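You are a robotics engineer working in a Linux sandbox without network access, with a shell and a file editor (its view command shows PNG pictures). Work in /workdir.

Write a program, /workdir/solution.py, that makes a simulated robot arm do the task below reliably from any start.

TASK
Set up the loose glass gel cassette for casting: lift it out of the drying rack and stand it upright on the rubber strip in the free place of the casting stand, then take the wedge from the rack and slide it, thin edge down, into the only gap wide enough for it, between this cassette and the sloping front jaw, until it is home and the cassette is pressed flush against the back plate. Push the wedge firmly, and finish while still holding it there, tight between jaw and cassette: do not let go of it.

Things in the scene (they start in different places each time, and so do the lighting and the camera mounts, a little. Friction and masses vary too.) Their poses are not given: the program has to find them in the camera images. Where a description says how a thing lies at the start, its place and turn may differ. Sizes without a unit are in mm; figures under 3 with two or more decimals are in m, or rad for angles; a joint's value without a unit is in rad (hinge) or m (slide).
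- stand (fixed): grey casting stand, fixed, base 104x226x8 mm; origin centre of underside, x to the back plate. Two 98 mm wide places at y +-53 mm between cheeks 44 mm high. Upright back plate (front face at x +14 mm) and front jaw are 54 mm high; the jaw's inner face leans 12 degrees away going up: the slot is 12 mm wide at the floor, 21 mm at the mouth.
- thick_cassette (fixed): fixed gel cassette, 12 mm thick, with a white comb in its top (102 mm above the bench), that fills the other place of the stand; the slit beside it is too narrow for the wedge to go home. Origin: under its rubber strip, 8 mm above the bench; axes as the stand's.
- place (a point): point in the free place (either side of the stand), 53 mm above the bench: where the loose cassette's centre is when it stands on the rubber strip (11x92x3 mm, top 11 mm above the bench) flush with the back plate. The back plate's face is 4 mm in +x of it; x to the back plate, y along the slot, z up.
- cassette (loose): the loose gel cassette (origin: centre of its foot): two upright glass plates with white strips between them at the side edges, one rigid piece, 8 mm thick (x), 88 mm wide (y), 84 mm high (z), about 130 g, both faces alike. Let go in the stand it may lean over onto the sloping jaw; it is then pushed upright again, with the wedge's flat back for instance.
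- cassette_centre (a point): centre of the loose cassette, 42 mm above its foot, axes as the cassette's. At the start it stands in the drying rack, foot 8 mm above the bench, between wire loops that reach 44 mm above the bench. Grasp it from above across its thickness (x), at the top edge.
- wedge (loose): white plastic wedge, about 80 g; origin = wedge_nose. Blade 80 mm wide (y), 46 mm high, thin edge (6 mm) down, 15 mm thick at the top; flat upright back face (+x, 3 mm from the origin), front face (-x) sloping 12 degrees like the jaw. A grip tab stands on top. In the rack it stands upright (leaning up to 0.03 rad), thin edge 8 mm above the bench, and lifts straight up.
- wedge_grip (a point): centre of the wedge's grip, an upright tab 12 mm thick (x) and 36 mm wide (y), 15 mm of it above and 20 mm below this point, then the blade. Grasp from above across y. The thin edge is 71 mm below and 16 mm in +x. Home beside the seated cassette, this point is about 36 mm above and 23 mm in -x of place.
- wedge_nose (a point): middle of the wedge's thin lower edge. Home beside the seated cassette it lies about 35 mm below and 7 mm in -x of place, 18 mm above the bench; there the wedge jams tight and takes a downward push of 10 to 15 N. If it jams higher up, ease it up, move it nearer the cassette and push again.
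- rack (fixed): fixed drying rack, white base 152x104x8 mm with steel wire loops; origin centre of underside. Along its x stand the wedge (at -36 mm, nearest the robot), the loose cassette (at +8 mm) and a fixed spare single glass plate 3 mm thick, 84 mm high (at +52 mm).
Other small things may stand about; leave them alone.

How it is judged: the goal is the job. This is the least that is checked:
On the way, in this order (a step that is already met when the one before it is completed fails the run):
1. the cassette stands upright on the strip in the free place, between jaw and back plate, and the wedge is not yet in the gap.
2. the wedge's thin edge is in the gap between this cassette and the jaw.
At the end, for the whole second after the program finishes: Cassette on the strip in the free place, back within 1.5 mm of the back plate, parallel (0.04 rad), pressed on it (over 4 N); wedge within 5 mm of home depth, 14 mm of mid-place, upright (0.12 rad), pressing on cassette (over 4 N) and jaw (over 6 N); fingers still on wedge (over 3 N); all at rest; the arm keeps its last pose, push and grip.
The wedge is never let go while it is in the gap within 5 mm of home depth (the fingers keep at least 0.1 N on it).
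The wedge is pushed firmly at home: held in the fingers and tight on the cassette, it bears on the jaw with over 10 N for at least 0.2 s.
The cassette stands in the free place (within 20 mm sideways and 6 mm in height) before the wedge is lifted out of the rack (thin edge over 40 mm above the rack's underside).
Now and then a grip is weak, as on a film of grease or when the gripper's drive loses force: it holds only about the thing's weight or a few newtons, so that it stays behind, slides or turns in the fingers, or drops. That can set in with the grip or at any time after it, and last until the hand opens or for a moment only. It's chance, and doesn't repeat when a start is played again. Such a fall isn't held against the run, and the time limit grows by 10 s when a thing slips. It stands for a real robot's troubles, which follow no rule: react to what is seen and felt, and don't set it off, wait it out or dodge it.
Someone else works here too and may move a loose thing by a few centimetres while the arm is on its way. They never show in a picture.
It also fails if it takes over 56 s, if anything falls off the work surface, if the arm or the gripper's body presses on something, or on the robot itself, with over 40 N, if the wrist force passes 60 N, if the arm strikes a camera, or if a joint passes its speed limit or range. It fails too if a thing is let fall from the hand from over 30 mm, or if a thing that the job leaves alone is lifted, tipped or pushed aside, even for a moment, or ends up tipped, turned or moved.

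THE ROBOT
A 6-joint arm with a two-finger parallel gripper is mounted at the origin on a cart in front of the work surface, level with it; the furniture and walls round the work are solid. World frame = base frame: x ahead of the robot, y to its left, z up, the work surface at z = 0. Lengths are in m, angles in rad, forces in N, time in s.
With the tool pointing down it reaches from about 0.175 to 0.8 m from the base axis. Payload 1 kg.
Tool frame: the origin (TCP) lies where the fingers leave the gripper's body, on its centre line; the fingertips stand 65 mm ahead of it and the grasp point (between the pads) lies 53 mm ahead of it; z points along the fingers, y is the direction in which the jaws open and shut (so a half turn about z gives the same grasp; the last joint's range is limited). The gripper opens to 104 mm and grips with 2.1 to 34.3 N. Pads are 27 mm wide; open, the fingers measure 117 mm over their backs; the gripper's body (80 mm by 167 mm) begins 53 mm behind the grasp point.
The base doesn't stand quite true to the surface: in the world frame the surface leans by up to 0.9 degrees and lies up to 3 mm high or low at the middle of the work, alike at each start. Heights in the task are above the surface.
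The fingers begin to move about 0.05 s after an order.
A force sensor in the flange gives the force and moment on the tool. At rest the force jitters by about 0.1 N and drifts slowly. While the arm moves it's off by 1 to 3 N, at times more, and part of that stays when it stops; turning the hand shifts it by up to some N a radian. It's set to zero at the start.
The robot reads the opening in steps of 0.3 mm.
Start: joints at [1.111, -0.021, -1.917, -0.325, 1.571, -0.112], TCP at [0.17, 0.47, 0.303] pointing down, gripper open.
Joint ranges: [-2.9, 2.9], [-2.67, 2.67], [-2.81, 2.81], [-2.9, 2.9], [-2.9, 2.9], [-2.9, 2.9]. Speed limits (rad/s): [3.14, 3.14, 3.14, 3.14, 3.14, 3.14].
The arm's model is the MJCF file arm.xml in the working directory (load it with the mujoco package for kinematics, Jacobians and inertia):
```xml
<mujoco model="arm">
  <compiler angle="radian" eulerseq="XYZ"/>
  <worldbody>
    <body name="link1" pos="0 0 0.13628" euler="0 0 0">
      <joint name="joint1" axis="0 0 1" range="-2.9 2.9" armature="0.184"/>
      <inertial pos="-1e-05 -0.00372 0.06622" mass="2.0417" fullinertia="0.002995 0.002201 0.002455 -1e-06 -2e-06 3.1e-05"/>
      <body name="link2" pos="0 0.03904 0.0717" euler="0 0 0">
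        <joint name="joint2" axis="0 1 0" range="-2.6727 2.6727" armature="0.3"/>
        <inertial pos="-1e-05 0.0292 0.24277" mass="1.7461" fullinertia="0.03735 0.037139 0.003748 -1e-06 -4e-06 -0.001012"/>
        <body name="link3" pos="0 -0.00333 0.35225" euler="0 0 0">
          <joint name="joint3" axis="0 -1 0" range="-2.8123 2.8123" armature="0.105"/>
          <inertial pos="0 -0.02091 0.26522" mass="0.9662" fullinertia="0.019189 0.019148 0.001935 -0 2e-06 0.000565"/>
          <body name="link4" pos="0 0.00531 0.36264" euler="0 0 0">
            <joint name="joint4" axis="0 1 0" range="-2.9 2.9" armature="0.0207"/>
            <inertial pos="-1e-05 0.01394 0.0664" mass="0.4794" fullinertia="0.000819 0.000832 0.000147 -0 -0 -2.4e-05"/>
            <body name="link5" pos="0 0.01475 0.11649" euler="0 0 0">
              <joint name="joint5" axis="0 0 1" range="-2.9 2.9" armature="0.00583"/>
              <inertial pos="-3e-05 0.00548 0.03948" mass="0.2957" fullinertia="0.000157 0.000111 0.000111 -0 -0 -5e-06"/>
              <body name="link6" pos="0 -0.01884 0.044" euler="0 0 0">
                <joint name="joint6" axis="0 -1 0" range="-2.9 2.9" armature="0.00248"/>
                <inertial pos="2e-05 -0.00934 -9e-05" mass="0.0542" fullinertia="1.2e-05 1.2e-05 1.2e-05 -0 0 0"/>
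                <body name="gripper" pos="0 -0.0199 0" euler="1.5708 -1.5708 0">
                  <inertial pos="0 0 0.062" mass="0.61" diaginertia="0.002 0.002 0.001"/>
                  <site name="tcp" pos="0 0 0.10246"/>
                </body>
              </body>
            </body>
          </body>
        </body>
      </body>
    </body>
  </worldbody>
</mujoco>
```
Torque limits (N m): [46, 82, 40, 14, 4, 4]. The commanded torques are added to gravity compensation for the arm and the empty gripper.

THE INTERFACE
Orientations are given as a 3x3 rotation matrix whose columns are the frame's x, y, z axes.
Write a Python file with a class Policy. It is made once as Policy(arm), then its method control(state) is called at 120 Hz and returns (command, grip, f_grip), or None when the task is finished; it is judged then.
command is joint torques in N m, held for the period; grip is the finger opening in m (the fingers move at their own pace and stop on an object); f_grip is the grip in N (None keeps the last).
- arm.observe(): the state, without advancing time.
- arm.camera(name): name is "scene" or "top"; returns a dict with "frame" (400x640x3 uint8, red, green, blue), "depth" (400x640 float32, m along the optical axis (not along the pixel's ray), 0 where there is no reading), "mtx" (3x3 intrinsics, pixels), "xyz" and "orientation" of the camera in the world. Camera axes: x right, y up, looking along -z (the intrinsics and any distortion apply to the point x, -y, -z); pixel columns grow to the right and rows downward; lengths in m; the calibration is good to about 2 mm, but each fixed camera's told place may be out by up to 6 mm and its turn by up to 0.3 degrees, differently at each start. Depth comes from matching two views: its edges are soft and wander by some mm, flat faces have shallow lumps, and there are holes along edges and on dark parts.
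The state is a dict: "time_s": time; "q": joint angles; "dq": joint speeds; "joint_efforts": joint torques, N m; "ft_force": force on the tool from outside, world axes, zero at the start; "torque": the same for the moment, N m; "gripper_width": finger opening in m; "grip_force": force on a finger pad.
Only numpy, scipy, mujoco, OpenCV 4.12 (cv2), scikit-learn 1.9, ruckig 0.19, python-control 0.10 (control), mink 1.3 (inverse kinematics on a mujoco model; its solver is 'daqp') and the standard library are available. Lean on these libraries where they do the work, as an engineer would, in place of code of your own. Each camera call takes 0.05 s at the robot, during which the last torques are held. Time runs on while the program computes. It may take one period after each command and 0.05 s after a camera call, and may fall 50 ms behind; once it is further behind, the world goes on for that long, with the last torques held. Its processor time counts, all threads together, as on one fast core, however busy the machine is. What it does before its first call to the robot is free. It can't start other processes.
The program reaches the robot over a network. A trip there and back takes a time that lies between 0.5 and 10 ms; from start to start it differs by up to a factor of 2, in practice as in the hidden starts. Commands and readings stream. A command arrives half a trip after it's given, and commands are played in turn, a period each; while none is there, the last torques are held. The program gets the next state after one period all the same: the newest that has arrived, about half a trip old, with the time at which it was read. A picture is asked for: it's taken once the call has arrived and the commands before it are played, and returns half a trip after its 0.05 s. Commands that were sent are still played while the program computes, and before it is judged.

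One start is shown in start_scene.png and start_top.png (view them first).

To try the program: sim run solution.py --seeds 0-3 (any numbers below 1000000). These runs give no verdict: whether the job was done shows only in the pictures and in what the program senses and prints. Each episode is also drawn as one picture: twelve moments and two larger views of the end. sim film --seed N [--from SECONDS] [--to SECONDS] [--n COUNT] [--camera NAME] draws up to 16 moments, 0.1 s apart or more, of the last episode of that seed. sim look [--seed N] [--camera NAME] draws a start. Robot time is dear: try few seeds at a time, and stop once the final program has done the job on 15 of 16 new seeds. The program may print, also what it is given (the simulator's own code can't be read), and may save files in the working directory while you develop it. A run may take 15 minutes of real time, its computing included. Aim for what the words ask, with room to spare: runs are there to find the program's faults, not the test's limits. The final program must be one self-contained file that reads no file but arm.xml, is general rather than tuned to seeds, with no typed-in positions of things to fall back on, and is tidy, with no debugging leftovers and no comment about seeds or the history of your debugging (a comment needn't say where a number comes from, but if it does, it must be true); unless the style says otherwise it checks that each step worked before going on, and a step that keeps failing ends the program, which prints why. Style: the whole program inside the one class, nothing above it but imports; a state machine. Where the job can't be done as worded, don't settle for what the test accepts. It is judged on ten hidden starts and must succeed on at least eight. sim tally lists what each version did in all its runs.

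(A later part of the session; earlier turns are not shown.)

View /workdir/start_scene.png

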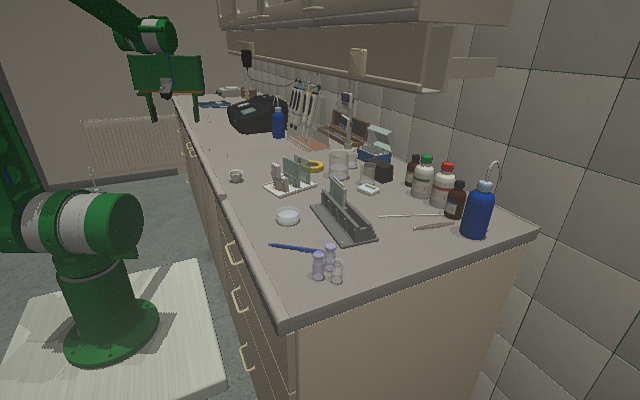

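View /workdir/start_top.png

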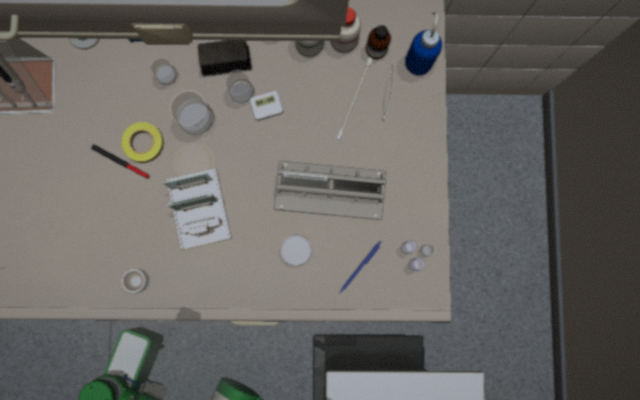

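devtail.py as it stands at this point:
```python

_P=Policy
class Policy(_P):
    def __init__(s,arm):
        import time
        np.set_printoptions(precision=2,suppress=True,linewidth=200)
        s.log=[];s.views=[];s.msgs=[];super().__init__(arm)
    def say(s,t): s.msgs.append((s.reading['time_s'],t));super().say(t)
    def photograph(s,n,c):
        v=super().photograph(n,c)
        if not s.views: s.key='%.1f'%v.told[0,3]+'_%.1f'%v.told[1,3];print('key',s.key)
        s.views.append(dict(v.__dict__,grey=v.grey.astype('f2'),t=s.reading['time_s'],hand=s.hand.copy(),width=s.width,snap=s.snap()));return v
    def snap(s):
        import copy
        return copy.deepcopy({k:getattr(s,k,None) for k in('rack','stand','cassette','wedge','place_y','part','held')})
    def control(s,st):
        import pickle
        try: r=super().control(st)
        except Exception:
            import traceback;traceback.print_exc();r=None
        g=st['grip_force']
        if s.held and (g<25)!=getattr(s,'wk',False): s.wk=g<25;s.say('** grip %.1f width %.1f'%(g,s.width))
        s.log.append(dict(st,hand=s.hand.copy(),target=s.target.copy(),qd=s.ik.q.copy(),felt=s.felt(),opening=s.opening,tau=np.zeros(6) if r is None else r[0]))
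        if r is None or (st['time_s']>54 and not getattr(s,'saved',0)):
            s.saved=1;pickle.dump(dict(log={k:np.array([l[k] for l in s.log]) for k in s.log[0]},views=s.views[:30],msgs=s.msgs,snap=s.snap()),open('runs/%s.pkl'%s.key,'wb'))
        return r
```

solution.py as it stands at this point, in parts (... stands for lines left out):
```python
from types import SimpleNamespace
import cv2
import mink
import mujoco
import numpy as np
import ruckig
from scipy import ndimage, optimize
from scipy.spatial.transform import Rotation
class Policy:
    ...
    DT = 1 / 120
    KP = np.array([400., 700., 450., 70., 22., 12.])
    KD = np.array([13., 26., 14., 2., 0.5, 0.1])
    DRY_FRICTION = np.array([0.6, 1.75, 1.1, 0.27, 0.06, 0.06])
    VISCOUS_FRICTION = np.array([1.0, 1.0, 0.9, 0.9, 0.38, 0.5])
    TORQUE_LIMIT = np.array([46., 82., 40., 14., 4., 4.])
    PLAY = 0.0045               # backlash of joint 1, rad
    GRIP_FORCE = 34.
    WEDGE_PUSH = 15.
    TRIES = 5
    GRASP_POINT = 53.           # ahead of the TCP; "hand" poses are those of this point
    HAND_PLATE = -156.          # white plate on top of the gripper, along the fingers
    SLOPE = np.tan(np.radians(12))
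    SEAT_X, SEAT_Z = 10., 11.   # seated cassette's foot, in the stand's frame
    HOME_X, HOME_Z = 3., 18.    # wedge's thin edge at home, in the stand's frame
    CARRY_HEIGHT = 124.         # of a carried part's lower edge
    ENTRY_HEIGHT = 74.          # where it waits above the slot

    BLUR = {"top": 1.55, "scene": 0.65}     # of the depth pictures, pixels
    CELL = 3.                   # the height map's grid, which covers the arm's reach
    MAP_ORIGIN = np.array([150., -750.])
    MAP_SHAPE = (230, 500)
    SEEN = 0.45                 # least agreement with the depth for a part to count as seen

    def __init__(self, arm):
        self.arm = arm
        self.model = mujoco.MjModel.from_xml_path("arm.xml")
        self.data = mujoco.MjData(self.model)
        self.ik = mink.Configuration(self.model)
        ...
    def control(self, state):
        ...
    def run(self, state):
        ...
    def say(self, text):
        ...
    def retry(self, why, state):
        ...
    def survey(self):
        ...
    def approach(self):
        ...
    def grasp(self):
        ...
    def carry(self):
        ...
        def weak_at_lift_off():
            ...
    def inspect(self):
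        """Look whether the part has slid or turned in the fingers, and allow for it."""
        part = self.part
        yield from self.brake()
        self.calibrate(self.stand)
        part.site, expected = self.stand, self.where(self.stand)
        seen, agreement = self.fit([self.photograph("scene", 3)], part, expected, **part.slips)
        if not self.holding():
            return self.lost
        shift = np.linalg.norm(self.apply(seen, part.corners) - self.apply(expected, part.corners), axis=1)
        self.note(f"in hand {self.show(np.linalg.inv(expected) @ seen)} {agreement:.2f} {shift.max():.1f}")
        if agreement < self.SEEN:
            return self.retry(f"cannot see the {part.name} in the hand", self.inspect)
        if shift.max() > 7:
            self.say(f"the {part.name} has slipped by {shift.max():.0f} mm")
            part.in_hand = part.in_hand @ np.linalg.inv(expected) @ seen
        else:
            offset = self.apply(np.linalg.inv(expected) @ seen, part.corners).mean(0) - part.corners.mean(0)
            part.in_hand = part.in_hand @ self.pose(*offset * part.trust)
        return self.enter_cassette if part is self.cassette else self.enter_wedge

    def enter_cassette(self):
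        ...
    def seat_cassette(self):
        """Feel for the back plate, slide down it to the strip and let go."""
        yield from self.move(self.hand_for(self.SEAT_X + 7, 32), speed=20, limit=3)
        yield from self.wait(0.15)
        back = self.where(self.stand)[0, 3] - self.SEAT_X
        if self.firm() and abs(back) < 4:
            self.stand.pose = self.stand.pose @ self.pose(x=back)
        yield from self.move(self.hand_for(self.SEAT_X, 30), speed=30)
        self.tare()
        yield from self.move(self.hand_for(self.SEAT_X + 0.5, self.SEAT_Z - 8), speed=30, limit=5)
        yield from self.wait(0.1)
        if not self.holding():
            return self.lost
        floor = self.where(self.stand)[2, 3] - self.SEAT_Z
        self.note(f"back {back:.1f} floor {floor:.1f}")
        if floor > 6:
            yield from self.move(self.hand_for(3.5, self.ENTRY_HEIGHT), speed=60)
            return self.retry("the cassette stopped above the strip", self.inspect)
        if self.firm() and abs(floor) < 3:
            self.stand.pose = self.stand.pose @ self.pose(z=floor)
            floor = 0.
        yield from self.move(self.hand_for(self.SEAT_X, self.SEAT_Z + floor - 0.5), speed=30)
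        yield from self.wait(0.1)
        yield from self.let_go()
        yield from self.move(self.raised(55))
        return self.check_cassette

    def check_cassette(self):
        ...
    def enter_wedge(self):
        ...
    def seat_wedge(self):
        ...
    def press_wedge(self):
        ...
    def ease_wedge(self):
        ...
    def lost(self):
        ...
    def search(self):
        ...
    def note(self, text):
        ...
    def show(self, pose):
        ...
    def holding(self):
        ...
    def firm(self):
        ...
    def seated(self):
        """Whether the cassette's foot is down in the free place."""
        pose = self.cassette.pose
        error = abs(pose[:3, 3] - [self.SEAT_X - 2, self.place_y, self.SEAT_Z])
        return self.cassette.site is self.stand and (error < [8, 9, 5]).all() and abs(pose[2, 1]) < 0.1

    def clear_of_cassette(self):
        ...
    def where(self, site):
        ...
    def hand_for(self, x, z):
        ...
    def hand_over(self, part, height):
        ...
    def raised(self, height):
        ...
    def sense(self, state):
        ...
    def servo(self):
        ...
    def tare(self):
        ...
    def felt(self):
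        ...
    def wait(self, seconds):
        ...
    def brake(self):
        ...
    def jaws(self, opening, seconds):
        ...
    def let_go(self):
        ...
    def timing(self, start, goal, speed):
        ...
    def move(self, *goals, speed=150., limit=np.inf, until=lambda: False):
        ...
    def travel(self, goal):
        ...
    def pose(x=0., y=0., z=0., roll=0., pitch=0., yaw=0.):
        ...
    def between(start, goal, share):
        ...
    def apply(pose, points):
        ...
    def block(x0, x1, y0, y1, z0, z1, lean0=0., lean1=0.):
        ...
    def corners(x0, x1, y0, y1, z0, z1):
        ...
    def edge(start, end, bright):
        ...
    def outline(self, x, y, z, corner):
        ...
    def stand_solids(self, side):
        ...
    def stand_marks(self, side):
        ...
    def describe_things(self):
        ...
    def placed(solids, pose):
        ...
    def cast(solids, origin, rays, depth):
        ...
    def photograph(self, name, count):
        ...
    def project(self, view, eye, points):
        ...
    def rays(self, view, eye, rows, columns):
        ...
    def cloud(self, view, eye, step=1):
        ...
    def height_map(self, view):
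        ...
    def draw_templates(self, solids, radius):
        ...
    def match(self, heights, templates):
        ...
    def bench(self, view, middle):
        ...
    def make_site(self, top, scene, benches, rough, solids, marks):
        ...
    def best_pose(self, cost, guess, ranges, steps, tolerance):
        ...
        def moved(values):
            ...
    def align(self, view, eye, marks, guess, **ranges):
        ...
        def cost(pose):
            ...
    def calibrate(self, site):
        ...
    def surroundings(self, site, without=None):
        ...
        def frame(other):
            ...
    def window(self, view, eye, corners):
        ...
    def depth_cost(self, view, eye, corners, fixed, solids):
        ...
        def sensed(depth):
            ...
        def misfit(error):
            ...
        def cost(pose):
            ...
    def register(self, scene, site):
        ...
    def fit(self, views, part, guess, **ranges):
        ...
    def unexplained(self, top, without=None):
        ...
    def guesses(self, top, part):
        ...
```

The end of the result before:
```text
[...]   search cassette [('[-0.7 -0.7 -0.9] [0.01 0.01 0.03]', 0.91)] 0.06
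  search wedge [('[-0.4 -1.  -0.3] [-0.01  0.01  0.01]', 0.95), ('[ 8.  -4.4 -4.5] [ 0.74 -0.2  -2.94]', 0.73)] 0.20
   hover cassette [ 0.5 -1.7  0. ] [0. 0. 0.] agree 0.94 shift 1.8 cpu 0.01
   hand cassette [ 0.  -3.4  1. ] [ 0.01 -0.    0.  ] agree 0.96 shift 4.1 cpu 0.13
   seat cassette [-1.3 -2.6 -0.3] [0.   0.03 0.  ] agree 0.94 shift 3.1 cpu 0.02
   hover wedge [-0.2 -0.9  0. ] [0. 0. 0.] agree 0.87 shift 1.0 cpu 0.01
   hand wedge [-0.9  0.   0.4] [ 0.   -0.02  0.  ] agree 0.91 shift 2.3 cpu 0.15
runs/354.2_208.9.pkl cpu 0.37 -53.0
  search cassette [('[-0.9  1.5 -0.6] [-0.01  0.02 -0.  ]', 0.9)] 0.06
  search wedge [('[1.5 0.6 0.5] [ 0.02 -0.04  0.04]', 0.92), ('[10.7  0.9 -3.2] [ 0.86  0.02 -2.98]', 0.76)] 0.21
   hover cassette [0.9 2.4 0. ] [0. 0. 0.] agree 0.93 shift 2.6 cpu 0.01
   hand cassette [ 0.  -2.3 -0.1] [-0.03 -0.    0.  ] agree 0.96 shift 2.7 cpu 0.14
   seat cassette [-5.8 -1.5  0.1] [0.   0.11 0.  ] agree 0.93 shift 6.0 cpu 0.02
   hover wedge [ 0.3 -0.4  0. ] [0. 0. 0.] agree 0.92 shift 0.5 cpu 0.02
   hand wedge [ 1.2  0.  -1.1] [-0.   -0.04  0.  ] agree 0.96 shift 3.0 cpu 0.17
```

```bash
cd /workdir; python - <<'E'
s=open('solution.py').read()
def rep(a,b):
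    global s
    assert s.count(a)==1,a
    s=s.replace(a,b)
rep("SEEN = 0.45","SEEN = 0.65")
rep("error < [8, 9, 5]","error < [11, 9, 5]")
i=s.index("        shift = np.linalg.norm(self.apply(seen");j=s.index("        return self.enter_cassette if")
s=s[:i]+'''        slip = np.linalg.inv(expected) @ seen
        middle = part.corners.mean(axis=0)
        shift, turn = self.apply(slip, middle) - middle, Rotation.from_matrix(slip[:3, :3]).magnitude()
        self.note(f"in hand {shift} {turn:.2f} {agreement:.2f}")
        if agreement < self.SEEN:
            return self.retry(f"cannot see the {part.name} in the hand", self.inspect)
        if np.linalg.norm(shift) > 6.5 or turn > 0.12:
            self.say(f"the {part.name} sits {np.linalg.norm(shift):.0f} mm and {turn:.2f} rad off in the fingers")
            part.in_hand = part.in_hand @ slip
        else:
            part.in_hand = part.in_hand @ self.pose(*shift * part.trust)
'''+s[j:]
open('solution.py','w').write(s)
s=open('devtail.py').read()
s=s.replace("        g=st['grip_force']","""        if r is not None and FAULT: r=s.fault(st,r)
        g=st['grip_force']""")
s=s.replace("    def snap(s):","""    def fault(s,st,r):
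        kind,part,state,delay,dur=FAULT;t=st['time_s']
        if not hasattr(s,'t0') and s.part.name==part and s.msgs and any(m==state and tt>t-.05 for tt,m in s.msgs[-3:]): s.t0=t+delay
        if not hasattr(s,'t0') or t<s.t0: return r
        first=not hasattr(s,'n');s.n=getattr(s,'n',0)+1
        if first: s.say('** FAULT '+str(FAULT))
        if kind=='open' and s.n<=dur: return r[0],s.part.width/1000+.002,r[2]
        if kind=='weak' and not getattr(s,'over',0):
            if s.opening>5: s.over=1
            return r[0],r[1],2.1
        if kind=='off' and first: s.part.in_hand=s.part.in_hand@s.pose(**dur)
        if kind=='lean' and first: s.target=s.pose(*(-dur*s.stand.pose[:3,0]))@s.target
        return r
    def snap(s):""")
open('devtail.py','w').write(s)
E
cat > go.sh <<'E'
(cat solution.py; echo "FAULT=${2:-None}"; cat devtail.py) > dev.py; sim run dev.py --seeds $1 | grep -v -e register -e ' top ' -e calibrate -e printed
E
sh go.sh 10-11; sh go.sh 12 "('open','cassette','carry',0.3,4)"; sh go.sh 13 "('off','cassette','enter_cassette',0,dict(y=7))"
```

```text
seed 10: ran (24.61 s, 0.68 s of it while the program computed)
  peaks (forces smoothed over 0.04 s; joint_speed as a share of its limit): {'wrist_N': 15.38, 'joint_speed': 0.64}
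      0.0 s  survey
    key 341.5_205.7
      0.5 s  approach
      2.9 s     . cassette scene [-0.11  2.28  0.  ] 0.93
      3.9 s  grasp
      4.7 s  carry
      6.6 s  inspect
      6.6 s  ** grip 19.6 width 7.8
      6.9 s     . in hand [ 0.   -3.4  -1.69] 0.02 0.94
      6.9 s  enter_cassette
      6.9 s  ** grip 34.0 width 7.8
      8.4 s  seat_cassette
     10.2 s     . back -0.3 floor 2.5
     11.7 s  check_cassette
     11.9 s     . seated [ 9.6 54.7 10.2] [0.   0.01 0.  ] 0.95
     11.9 s  approach
     14.0 s     . wedge scene [-0.96 -1.76  0.  ] 0.86
     15.0 s  grasp
     15.7 s  carry
     17.7 s  inspect
     18.0 s     . in hand [-1.07 -0.    2.69] 0.03 0.95
     18.0 s  enter_wedge
     19.0 s     . swept [ 1.5 53.3 61.6] [ 0. -0. -0.] [-0.61  0.02 -0.21]
     20.0 s  seat_wedge
     21.9 s     . face 3.1 down [ 3.6 54.8 18.1] [ 0. -0.  0.]
     21.9 s  press_wedge
     23.3 s     . press [  3.95  -0.42 -17.55] [ 0.35 -0.03 14.95] [ 3.6 54.8 17.9] [ 0. -0.  0.]
     23.3 s  done: wedge -0.1 mm from home, pushed with 15.0 N
seed 11: ran (24.54 s, 0.68 s of it while the program computed)
  peaks (forces smoothed over 0.04 s; joint_speed as a share of its limit): {'wrist_N': 15.74, 'joint_speed': 0.61}
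      0.0 s  survey
    key 329.6_207.6
      0.5 s  approach
      2.9 s     . cassette scene [ 0.18 -1.23  0.  ] 0.96
      4.0 s  grasp
      4.7 s  carry
      6.6 s  inspect
      7.0 s     . in hand [ 0.   -1.52  0.44] 0.01 0.95
      7.0 s  enter_cassette
      8.5 s  seat_cassette
     10.3 s     . back -0.1 floor 0.1
     11.8 s  check_cassette
     12.1 s     . seated [ 8.1 52.5 10. ] [0.   0.04 0.  ] 0.96
     12.1 s  approach
     14.2 s     . wedge scene [-1.65  1.76  0.  ] 0.91
     15.1 s  grasp
     15.9 s  carry
     17.7 s  inspect
     18.0 s     . in hand [-0.48  0.   -0.57] 0.03 0.94
     18.0 s  enter_wedge
     19.1 s     . swept [ 1.7 52.7 61.6] [ 0. -0.  0.] [-0.69 -0.19 -0.08]
     20.1 s  seat_wedge
     21.9 s     . face 2.9 down [ 3.6 52.4 19.1] [-0. -0. -0.]
     21.9 s  press_wedge
     23.2 s     . press [  4.65   1.36 -17.92] [ 0.69  0.11 14.76] [ 3.5 52.4 19. ] [-0. -0. -0.]
     23.2 s  done: wedge +1.0 mm from home, pushed with 14.8 N
seed 10 drawn, picture: /workdir/pics/film_20_10.png
seed 11 drawn, picture: /workdir/pics/film_20_11.png
2 run
seed 12: ran (24.89 s, 0.68 s of it while the program computed)
  peaks (forces smoothed over 0.04 s; joint_speed as a share of its limit): {'wrist_N': 14.03, 'joint_speed': 0.67}
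      0.0 s  survey
    key 333.4_201.6
      0.5 s  approach
      2.7 s     . cassette scene [0.87 0.09 0.  ] 0.94
      3.7 s  grasp
      4.5 s  carry
      4.8 s  ** FAULT ('open', 'cassette', 'carry', 0.3, 4)
      4.8 s  ** grip 0.2 width 8.1
      4.9 s  ** grip 34.2 width 7.8
      6.6 s  inspect
      7.0 s     . in hand [ -0.    -2.41 -10.52] 0.01 0.95
      7.0 s  the cassette sits 11 mm and 0.01 rad off in the fingers
      7.0 s  enter_cassette
      8.4 s  seat_cassette
     10.2 s     . back -0.5 floor 2.4
     11.7 s  check_cassette
     11.9 s     . seated [  9.9 -52.7  10.7] [0.   0.01 0.  ] 0.94
     11.9 s  approach
     14.1 s     . wedge scene [ 0.02 -1.11  0.  ] 0.85
     15.1 s  grasp
     15.8 s  carry
     18.0 s  inspect
     18.3 s     . in hand [-1.08 -0.    1.99] 0.04 0.95
     18.3 s  enter_wedge
     19.4 s     . swept [  1.7 -53.3  61.6] [ 0. -0. -0.] [-0.18  0.37 -0.37]
     20.4 s  seat_wedge
     22.2 s     . face 3.7 down [  4.2 -53.5  18.8] [-0. -0. -0.]
     22.2 s  press_wedge
     23.6 s     . press [  5.     0.85 -18.12] [ 0.88  0.1  14.65] [  4.3 -53.5  18.4] [-0.  0. -0.]
     23.6 s  done: wedge +0.4 mm from home, pushed with 14.7 N
seed 12 drawn, picture: /workdir/pics/film_21_12.png
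1 run
seed 13: ran (24.8 s, 0.78 s of it while the program computed)
  peaks (forces smoothed over 0.04 s; joint_speed as a share of its limit): {'wrist_N': 15.42, 'joint_speed': 0.71}
      0.0 s  survey
    key 352.5_195.2
      0.5 s  approach
      2.9 s     . cassette scene [0.83 1.54 0.  ] 0.95
      3.9 s  grasp
      4.7 s  carry
      6.7 s  inspect
      7.1 s     . in hand [ 0.   -1.11  0.96] 0.02 0.94
      7.1 s  enter_cassette
      7.1 s  ** FAULT ('off', 'cassette', 'enter_cassette', 0, {'y': 7})
      8.6 s  seat_cassette
     10.5 s     . back -0.1 floor -0.9
     11.9 s  check_cassette
     12.2 s     . seated [ 10.2 -58.1  10.7] [ 0. -0.  0.] 0.97
     12.2 s  approach
     14.2 s     . wedge scene [-0.74 -2.05  0.  ] 0.90
     15.2 s  grasp
     15.9 s  carry
     18.0 s  inspect
     18.3 s     . in hand [-0.47 -0.   -0.35] 0.03 0.95
     18.3 s  enter_wedge
     19.4 s     . swept [  1.5 -53.2  61.4] [ 0. -0. -0.] [-0.19  0.06 -0.26]
     20.4 s  seat_wedge
     22.1 s     . face 3.4 down [  3.9 -53.4  20.1] [-0. -0.  0.]
     22.1 s  press_wedge
     23.5 s     . press [  3.95   0.29 -17.01] [ 0.23  0.24 14.92] [  3.8 -53.4  19.9] [-0.  0.  0.]
     23.5 s  done: wedge +1.9 mm from home, pushed with 14.9 N
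seed 13 drawn, picture: /workdir/pics/film_22_13.png
1 run
```

```bash
cd /workdir; python - <<'E'
s=open('solution.py').read()
a='''        if self.firm() and abs(floor) < 3:
            self.stand.pose = self.stand.pose @ self.pose(z=floor)
            floor = 0.
'''
assert a in s
open('solution.py','w').write(s.replace(a,''))
E
f(){ sh go.sh $1 "$2" | grep -v -e ' scene ' -e survey -e '1 run'; }
f 14 "('open','cassette','enter_cassette',0.5,30)"; f 15 "('off','cassette','enter_cassette',0,dict(y=11))"; f 16 "('open','wedge','carry',0.9,30)"; f 17 "('open','cassette','carry',0.9,30)"; f 18 "('weak','wedge','carry',0.8,0)"
```

```text
seed 14: ran (23.36 s, 0.77 s of it while the program computed)
  peaks (forces smoothed over 0.04 s; joint_speed as a share of its limit): {'wrist_N': 15.42, 'joint_speed': 0.44}
    key 328.4_204.9
      0.5 s  approach
      3.8 s  grasp
      4.6 s  carry
      6.5 s  inspect
      6.8 s     . in hand [-0.   -3.34  2.03] 0.01 0.96
      6.8 s  enter_cassette
      7.1 s  ** FAULT ('open', 'cassette', 'enter_cassette', 0.5, 30)
      7.1 s  ** grip 0.1 width 8.1
      8.3 s  lost
      8.3 s  the cassette slipped out of the fingers
      8.3 s  search
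     10.9 s     . found [('[ 0.2 52.4  9.6] [ 0.04 -0.1   0.  ]', np.float32(0.89))]
     10.9 s  approach
     13.6 s  grasp
     14.3 s  carry
     14.3 s  ** grip 34.0 width 35.7
     16.2 s  inspect
     16.5 s     . in hand [1.11 0.   2.12] 0.03 0.94
     16.5 s  enter_wedge
     18.0 s     . swept [ 1.5 52.4 61.4] [-0. -0. -0.] [-0.89 -0.46 -0.63]
     19.0 s  seat_wedge
     20.7 s     . face 1.7 down [ 3.2 52.6 19.8] [-0.   -0.   -0.01]
     20.7 s  press_wedge
     22.1 s     . press [  4.33   0.95 -17.41] [ 0.36  0.2  15.08] [ 3.1 52.6 19.7] [-0.   -0.   -0.01]
     22.1 s  done: wedge +1.7 mm from home, pushed with 15.1 N
seed 14 drawn, picture: /workdir/pics/film_23_14.png
seed 15: ran (30.72 s, 0.69 s of it while the program computed)
  peaks (forces smoothed over 0.04 s; joint_speed as a share of its limit): {'wrist_N': 14.34, 'joint_speed': 0.66}
    key 332.2_193.5
      0.5 s  approach
      3.8 s  grasp
      4.5 s  carry
      6.5 s  inspect
      6.9 s     . in hand [ 0.   -0.03  1.66] 0.02 0.93
      6.9 s  enter_cassette
      6.9 s  ** FAULT ('off', 'cassette', 'enter_cassette', 0, {'y': 11})
      8.1 s     . blocked [  8.9 -48.9  42.7] [ 0.   -0.01  0.  ]
      8.8 s  the cassette landed on a cheek
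      8.8 s  enter_cassette
      9.9 s     . blocked [  9.2 -52.1  42.6] [-0.   -0.01 -0.  ]
     10.7 s  the cassette landed on a cheek
     10.7 s  enter_cassette
     11.8 s     . blocked [  9.1 -52.3  42.7] [-0.   -0.01 -0.  ]
     12.5 s  the cassette landed on a cheek
     12.5 s  inspect
     12.8 s     . in hand [-0.   -3.79  1.41] 0.03 0.92
     12.8 s  enter_cassette
     14.3 s  seat_cassette
     16.4 s     . back 0.3 floor -1.0
     17.9 s  check_cassette
     18.2 s     . seated [  8.9 -53.5  10. ] [0.   0.02 0.  ] 0.91
     18.2 s  approach
     21.1 s  grasp
     21.8 s  carry
     23.8 s  inspect
     24.1 s     . in hand [-0.26 -0.    1.4 ] 0.04 0.83
     24.1 s  enter_wedge
     25.1 s     . swept [  1.5 -52.6  61.5] [ 0. -0. -0.] [0.09 0.2  0.09]
     26.2 s  seat_wedge
     28.0 s     . face 3.1 down [  3.8 -51.5  19.5] [ 0. -0. -0.]
     28.0 s  press_wedge
     29.4 s     . press [  4.02   0.53 -17.94] [ 0.55 -0.15 14.92] [  3.7 -51.4  19.2] [ 0.01  0.   -0.  ]
     29.4 s  done: wedge +1.2 mm from home, pushed with 14.9 N
seed 15 drawn, picture: /workdir/pics/film_24_15.png
seed 16: ran (20.86 s, 0.79 s of it while the program computed)
  peaks (forces smoothed over 0.04 s; joint_speed as a share of its limit): {'wrist_N': 7.32, 'joint_speed': 0.63}
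    key 326.3_204.5
      0.5 s  approach
      3.8 s  grasp
      4.6 s  carry
      6.5 s  inspect
      6.8 s     . in hand [-0.   -0.74  2.23] 0.01 0.92
      6.8 s  enter_cassette
      8.3 s  seat_cassette
     10.3 s     . back -0.4 floor -1.0
     11.8 s  check_cassette
     12.1 s     . seated [12.1 55.4 10.4] [ 0.   -0.03  0.  ] 0.95
     12.1 s  approach
     15.0 s  grasp
     15.7 s  carry
     16.6 s  ** FAULT ('open', 'wedge', 'carry', 0.9, 30)
     16.7 s  ** grip 0.7 width 36.2
     17.1 s  lost
     17.1 s  the wedge slipped out of the fingers
     17.1 s  search
     19.2 s     . found [('[-77.3 162.    1.4] [ 0.3  -1.12  0.48]', np.float32(0.88)), ('[-163.2   97.9  -53.8] [-0.13 -0.2  -2.53]', np.float32(0.83))]
     19.2 s  giving up: the wedge is not standing anywhere, and a lying one cannot be grasped
seed 16 drawn, picture: /workdir/pics/film_25_16.png
seed 17: ran (9.56 s, 0.47 s of it while the program computed)
  peaks (forces smoothed over 0.04 s; joint_speed as a share of its limit): {'wrist_N': 3.87, 'joint_speed': 0.4}
    key 349.3_217.1
      0.5 s  approach
      3.8 s  grasp
      4.6 s  carry
      5.5 s  ** FAULT ('open', 'cassette', 'carry', 0.9, 30)
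      5.5 s  ** grip 0.3 width 8.1
      6.0 s  lost
      6.0 s  the cassette slipped out of the fingers
      6.0 s  search
      8.2 s     . found [('[217.   15.8  35.6] [-0.99 -1.04 -0.04]', np.float32(0.63))]
      8.2 s  giving up: the cassette is not standing anywhere, and a lying one cannot be grasped
seed 17 drawn, picture: /workdir/pics/film_26_17.png
seed 18: ran (27.12 s, 0.68 s of it while the program computed)
  peaks (forces smoothed over 0.04 s; joint_speed as a share of its limit): {'wrist_N': 16.35, 'joint_speed': 0.73}
    key 323.3_197.4
      0.5 s  approach
      3.9 s  grasp
      4.7 s  carry
      6.7 s  inspect
      7.1 s     . in hand [0.   1.11 2.58] 0.01 0.95
      7.1 s  enter_cassette
      8.6 s  seat_cassette
     10.6 s     . back 0.7 floor -3.1
     12.0 s  check_cassette
     12.3 s     . seated [  9.9 -51.9  10.3] [ 0. -0.  0.] 0.93
     12.3 s  approach
     15.1 s  grasp
     15.8 s  carry
     16.6 s  ** FAULT ('weak', 'wedge', 'carry', 0.8, 0)
     16.6 s  ** grip 2.1 width 35.9
     17.9 s  inspect
     18.1 s     . in hand [-1.23  0.   -0.23] 0.05 0.85
     18.1 s  enter_wedge
     19.2 s     . swept [  1.6 -52.7  61.5] [ 0. -0. -0.] [-0.01  0.57 -0.1 ]
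     20.2 s  seat_wedge
     22.1 s     . face 7.0 down [ 10.6 -53.1  28.9] [-0.   -0.01 -0.  ]
     22.1 s  press_wedge
     25.6 s     . press [ -4.23   1.23 -11.86] [-0.01  0.08 14.93] [ -1.2 -54.   10.2] [-0.    0.03 -0.  ]
     25.8 s     . seen [  3.  -52.4  18.5] [0. 0. 0.] 0.80
     25.8 s  done: wedge +0.5 mm from home, pushed with 14.9 N
seed 18 drawn, picture: /workdir/pics/film_27_18.png
```

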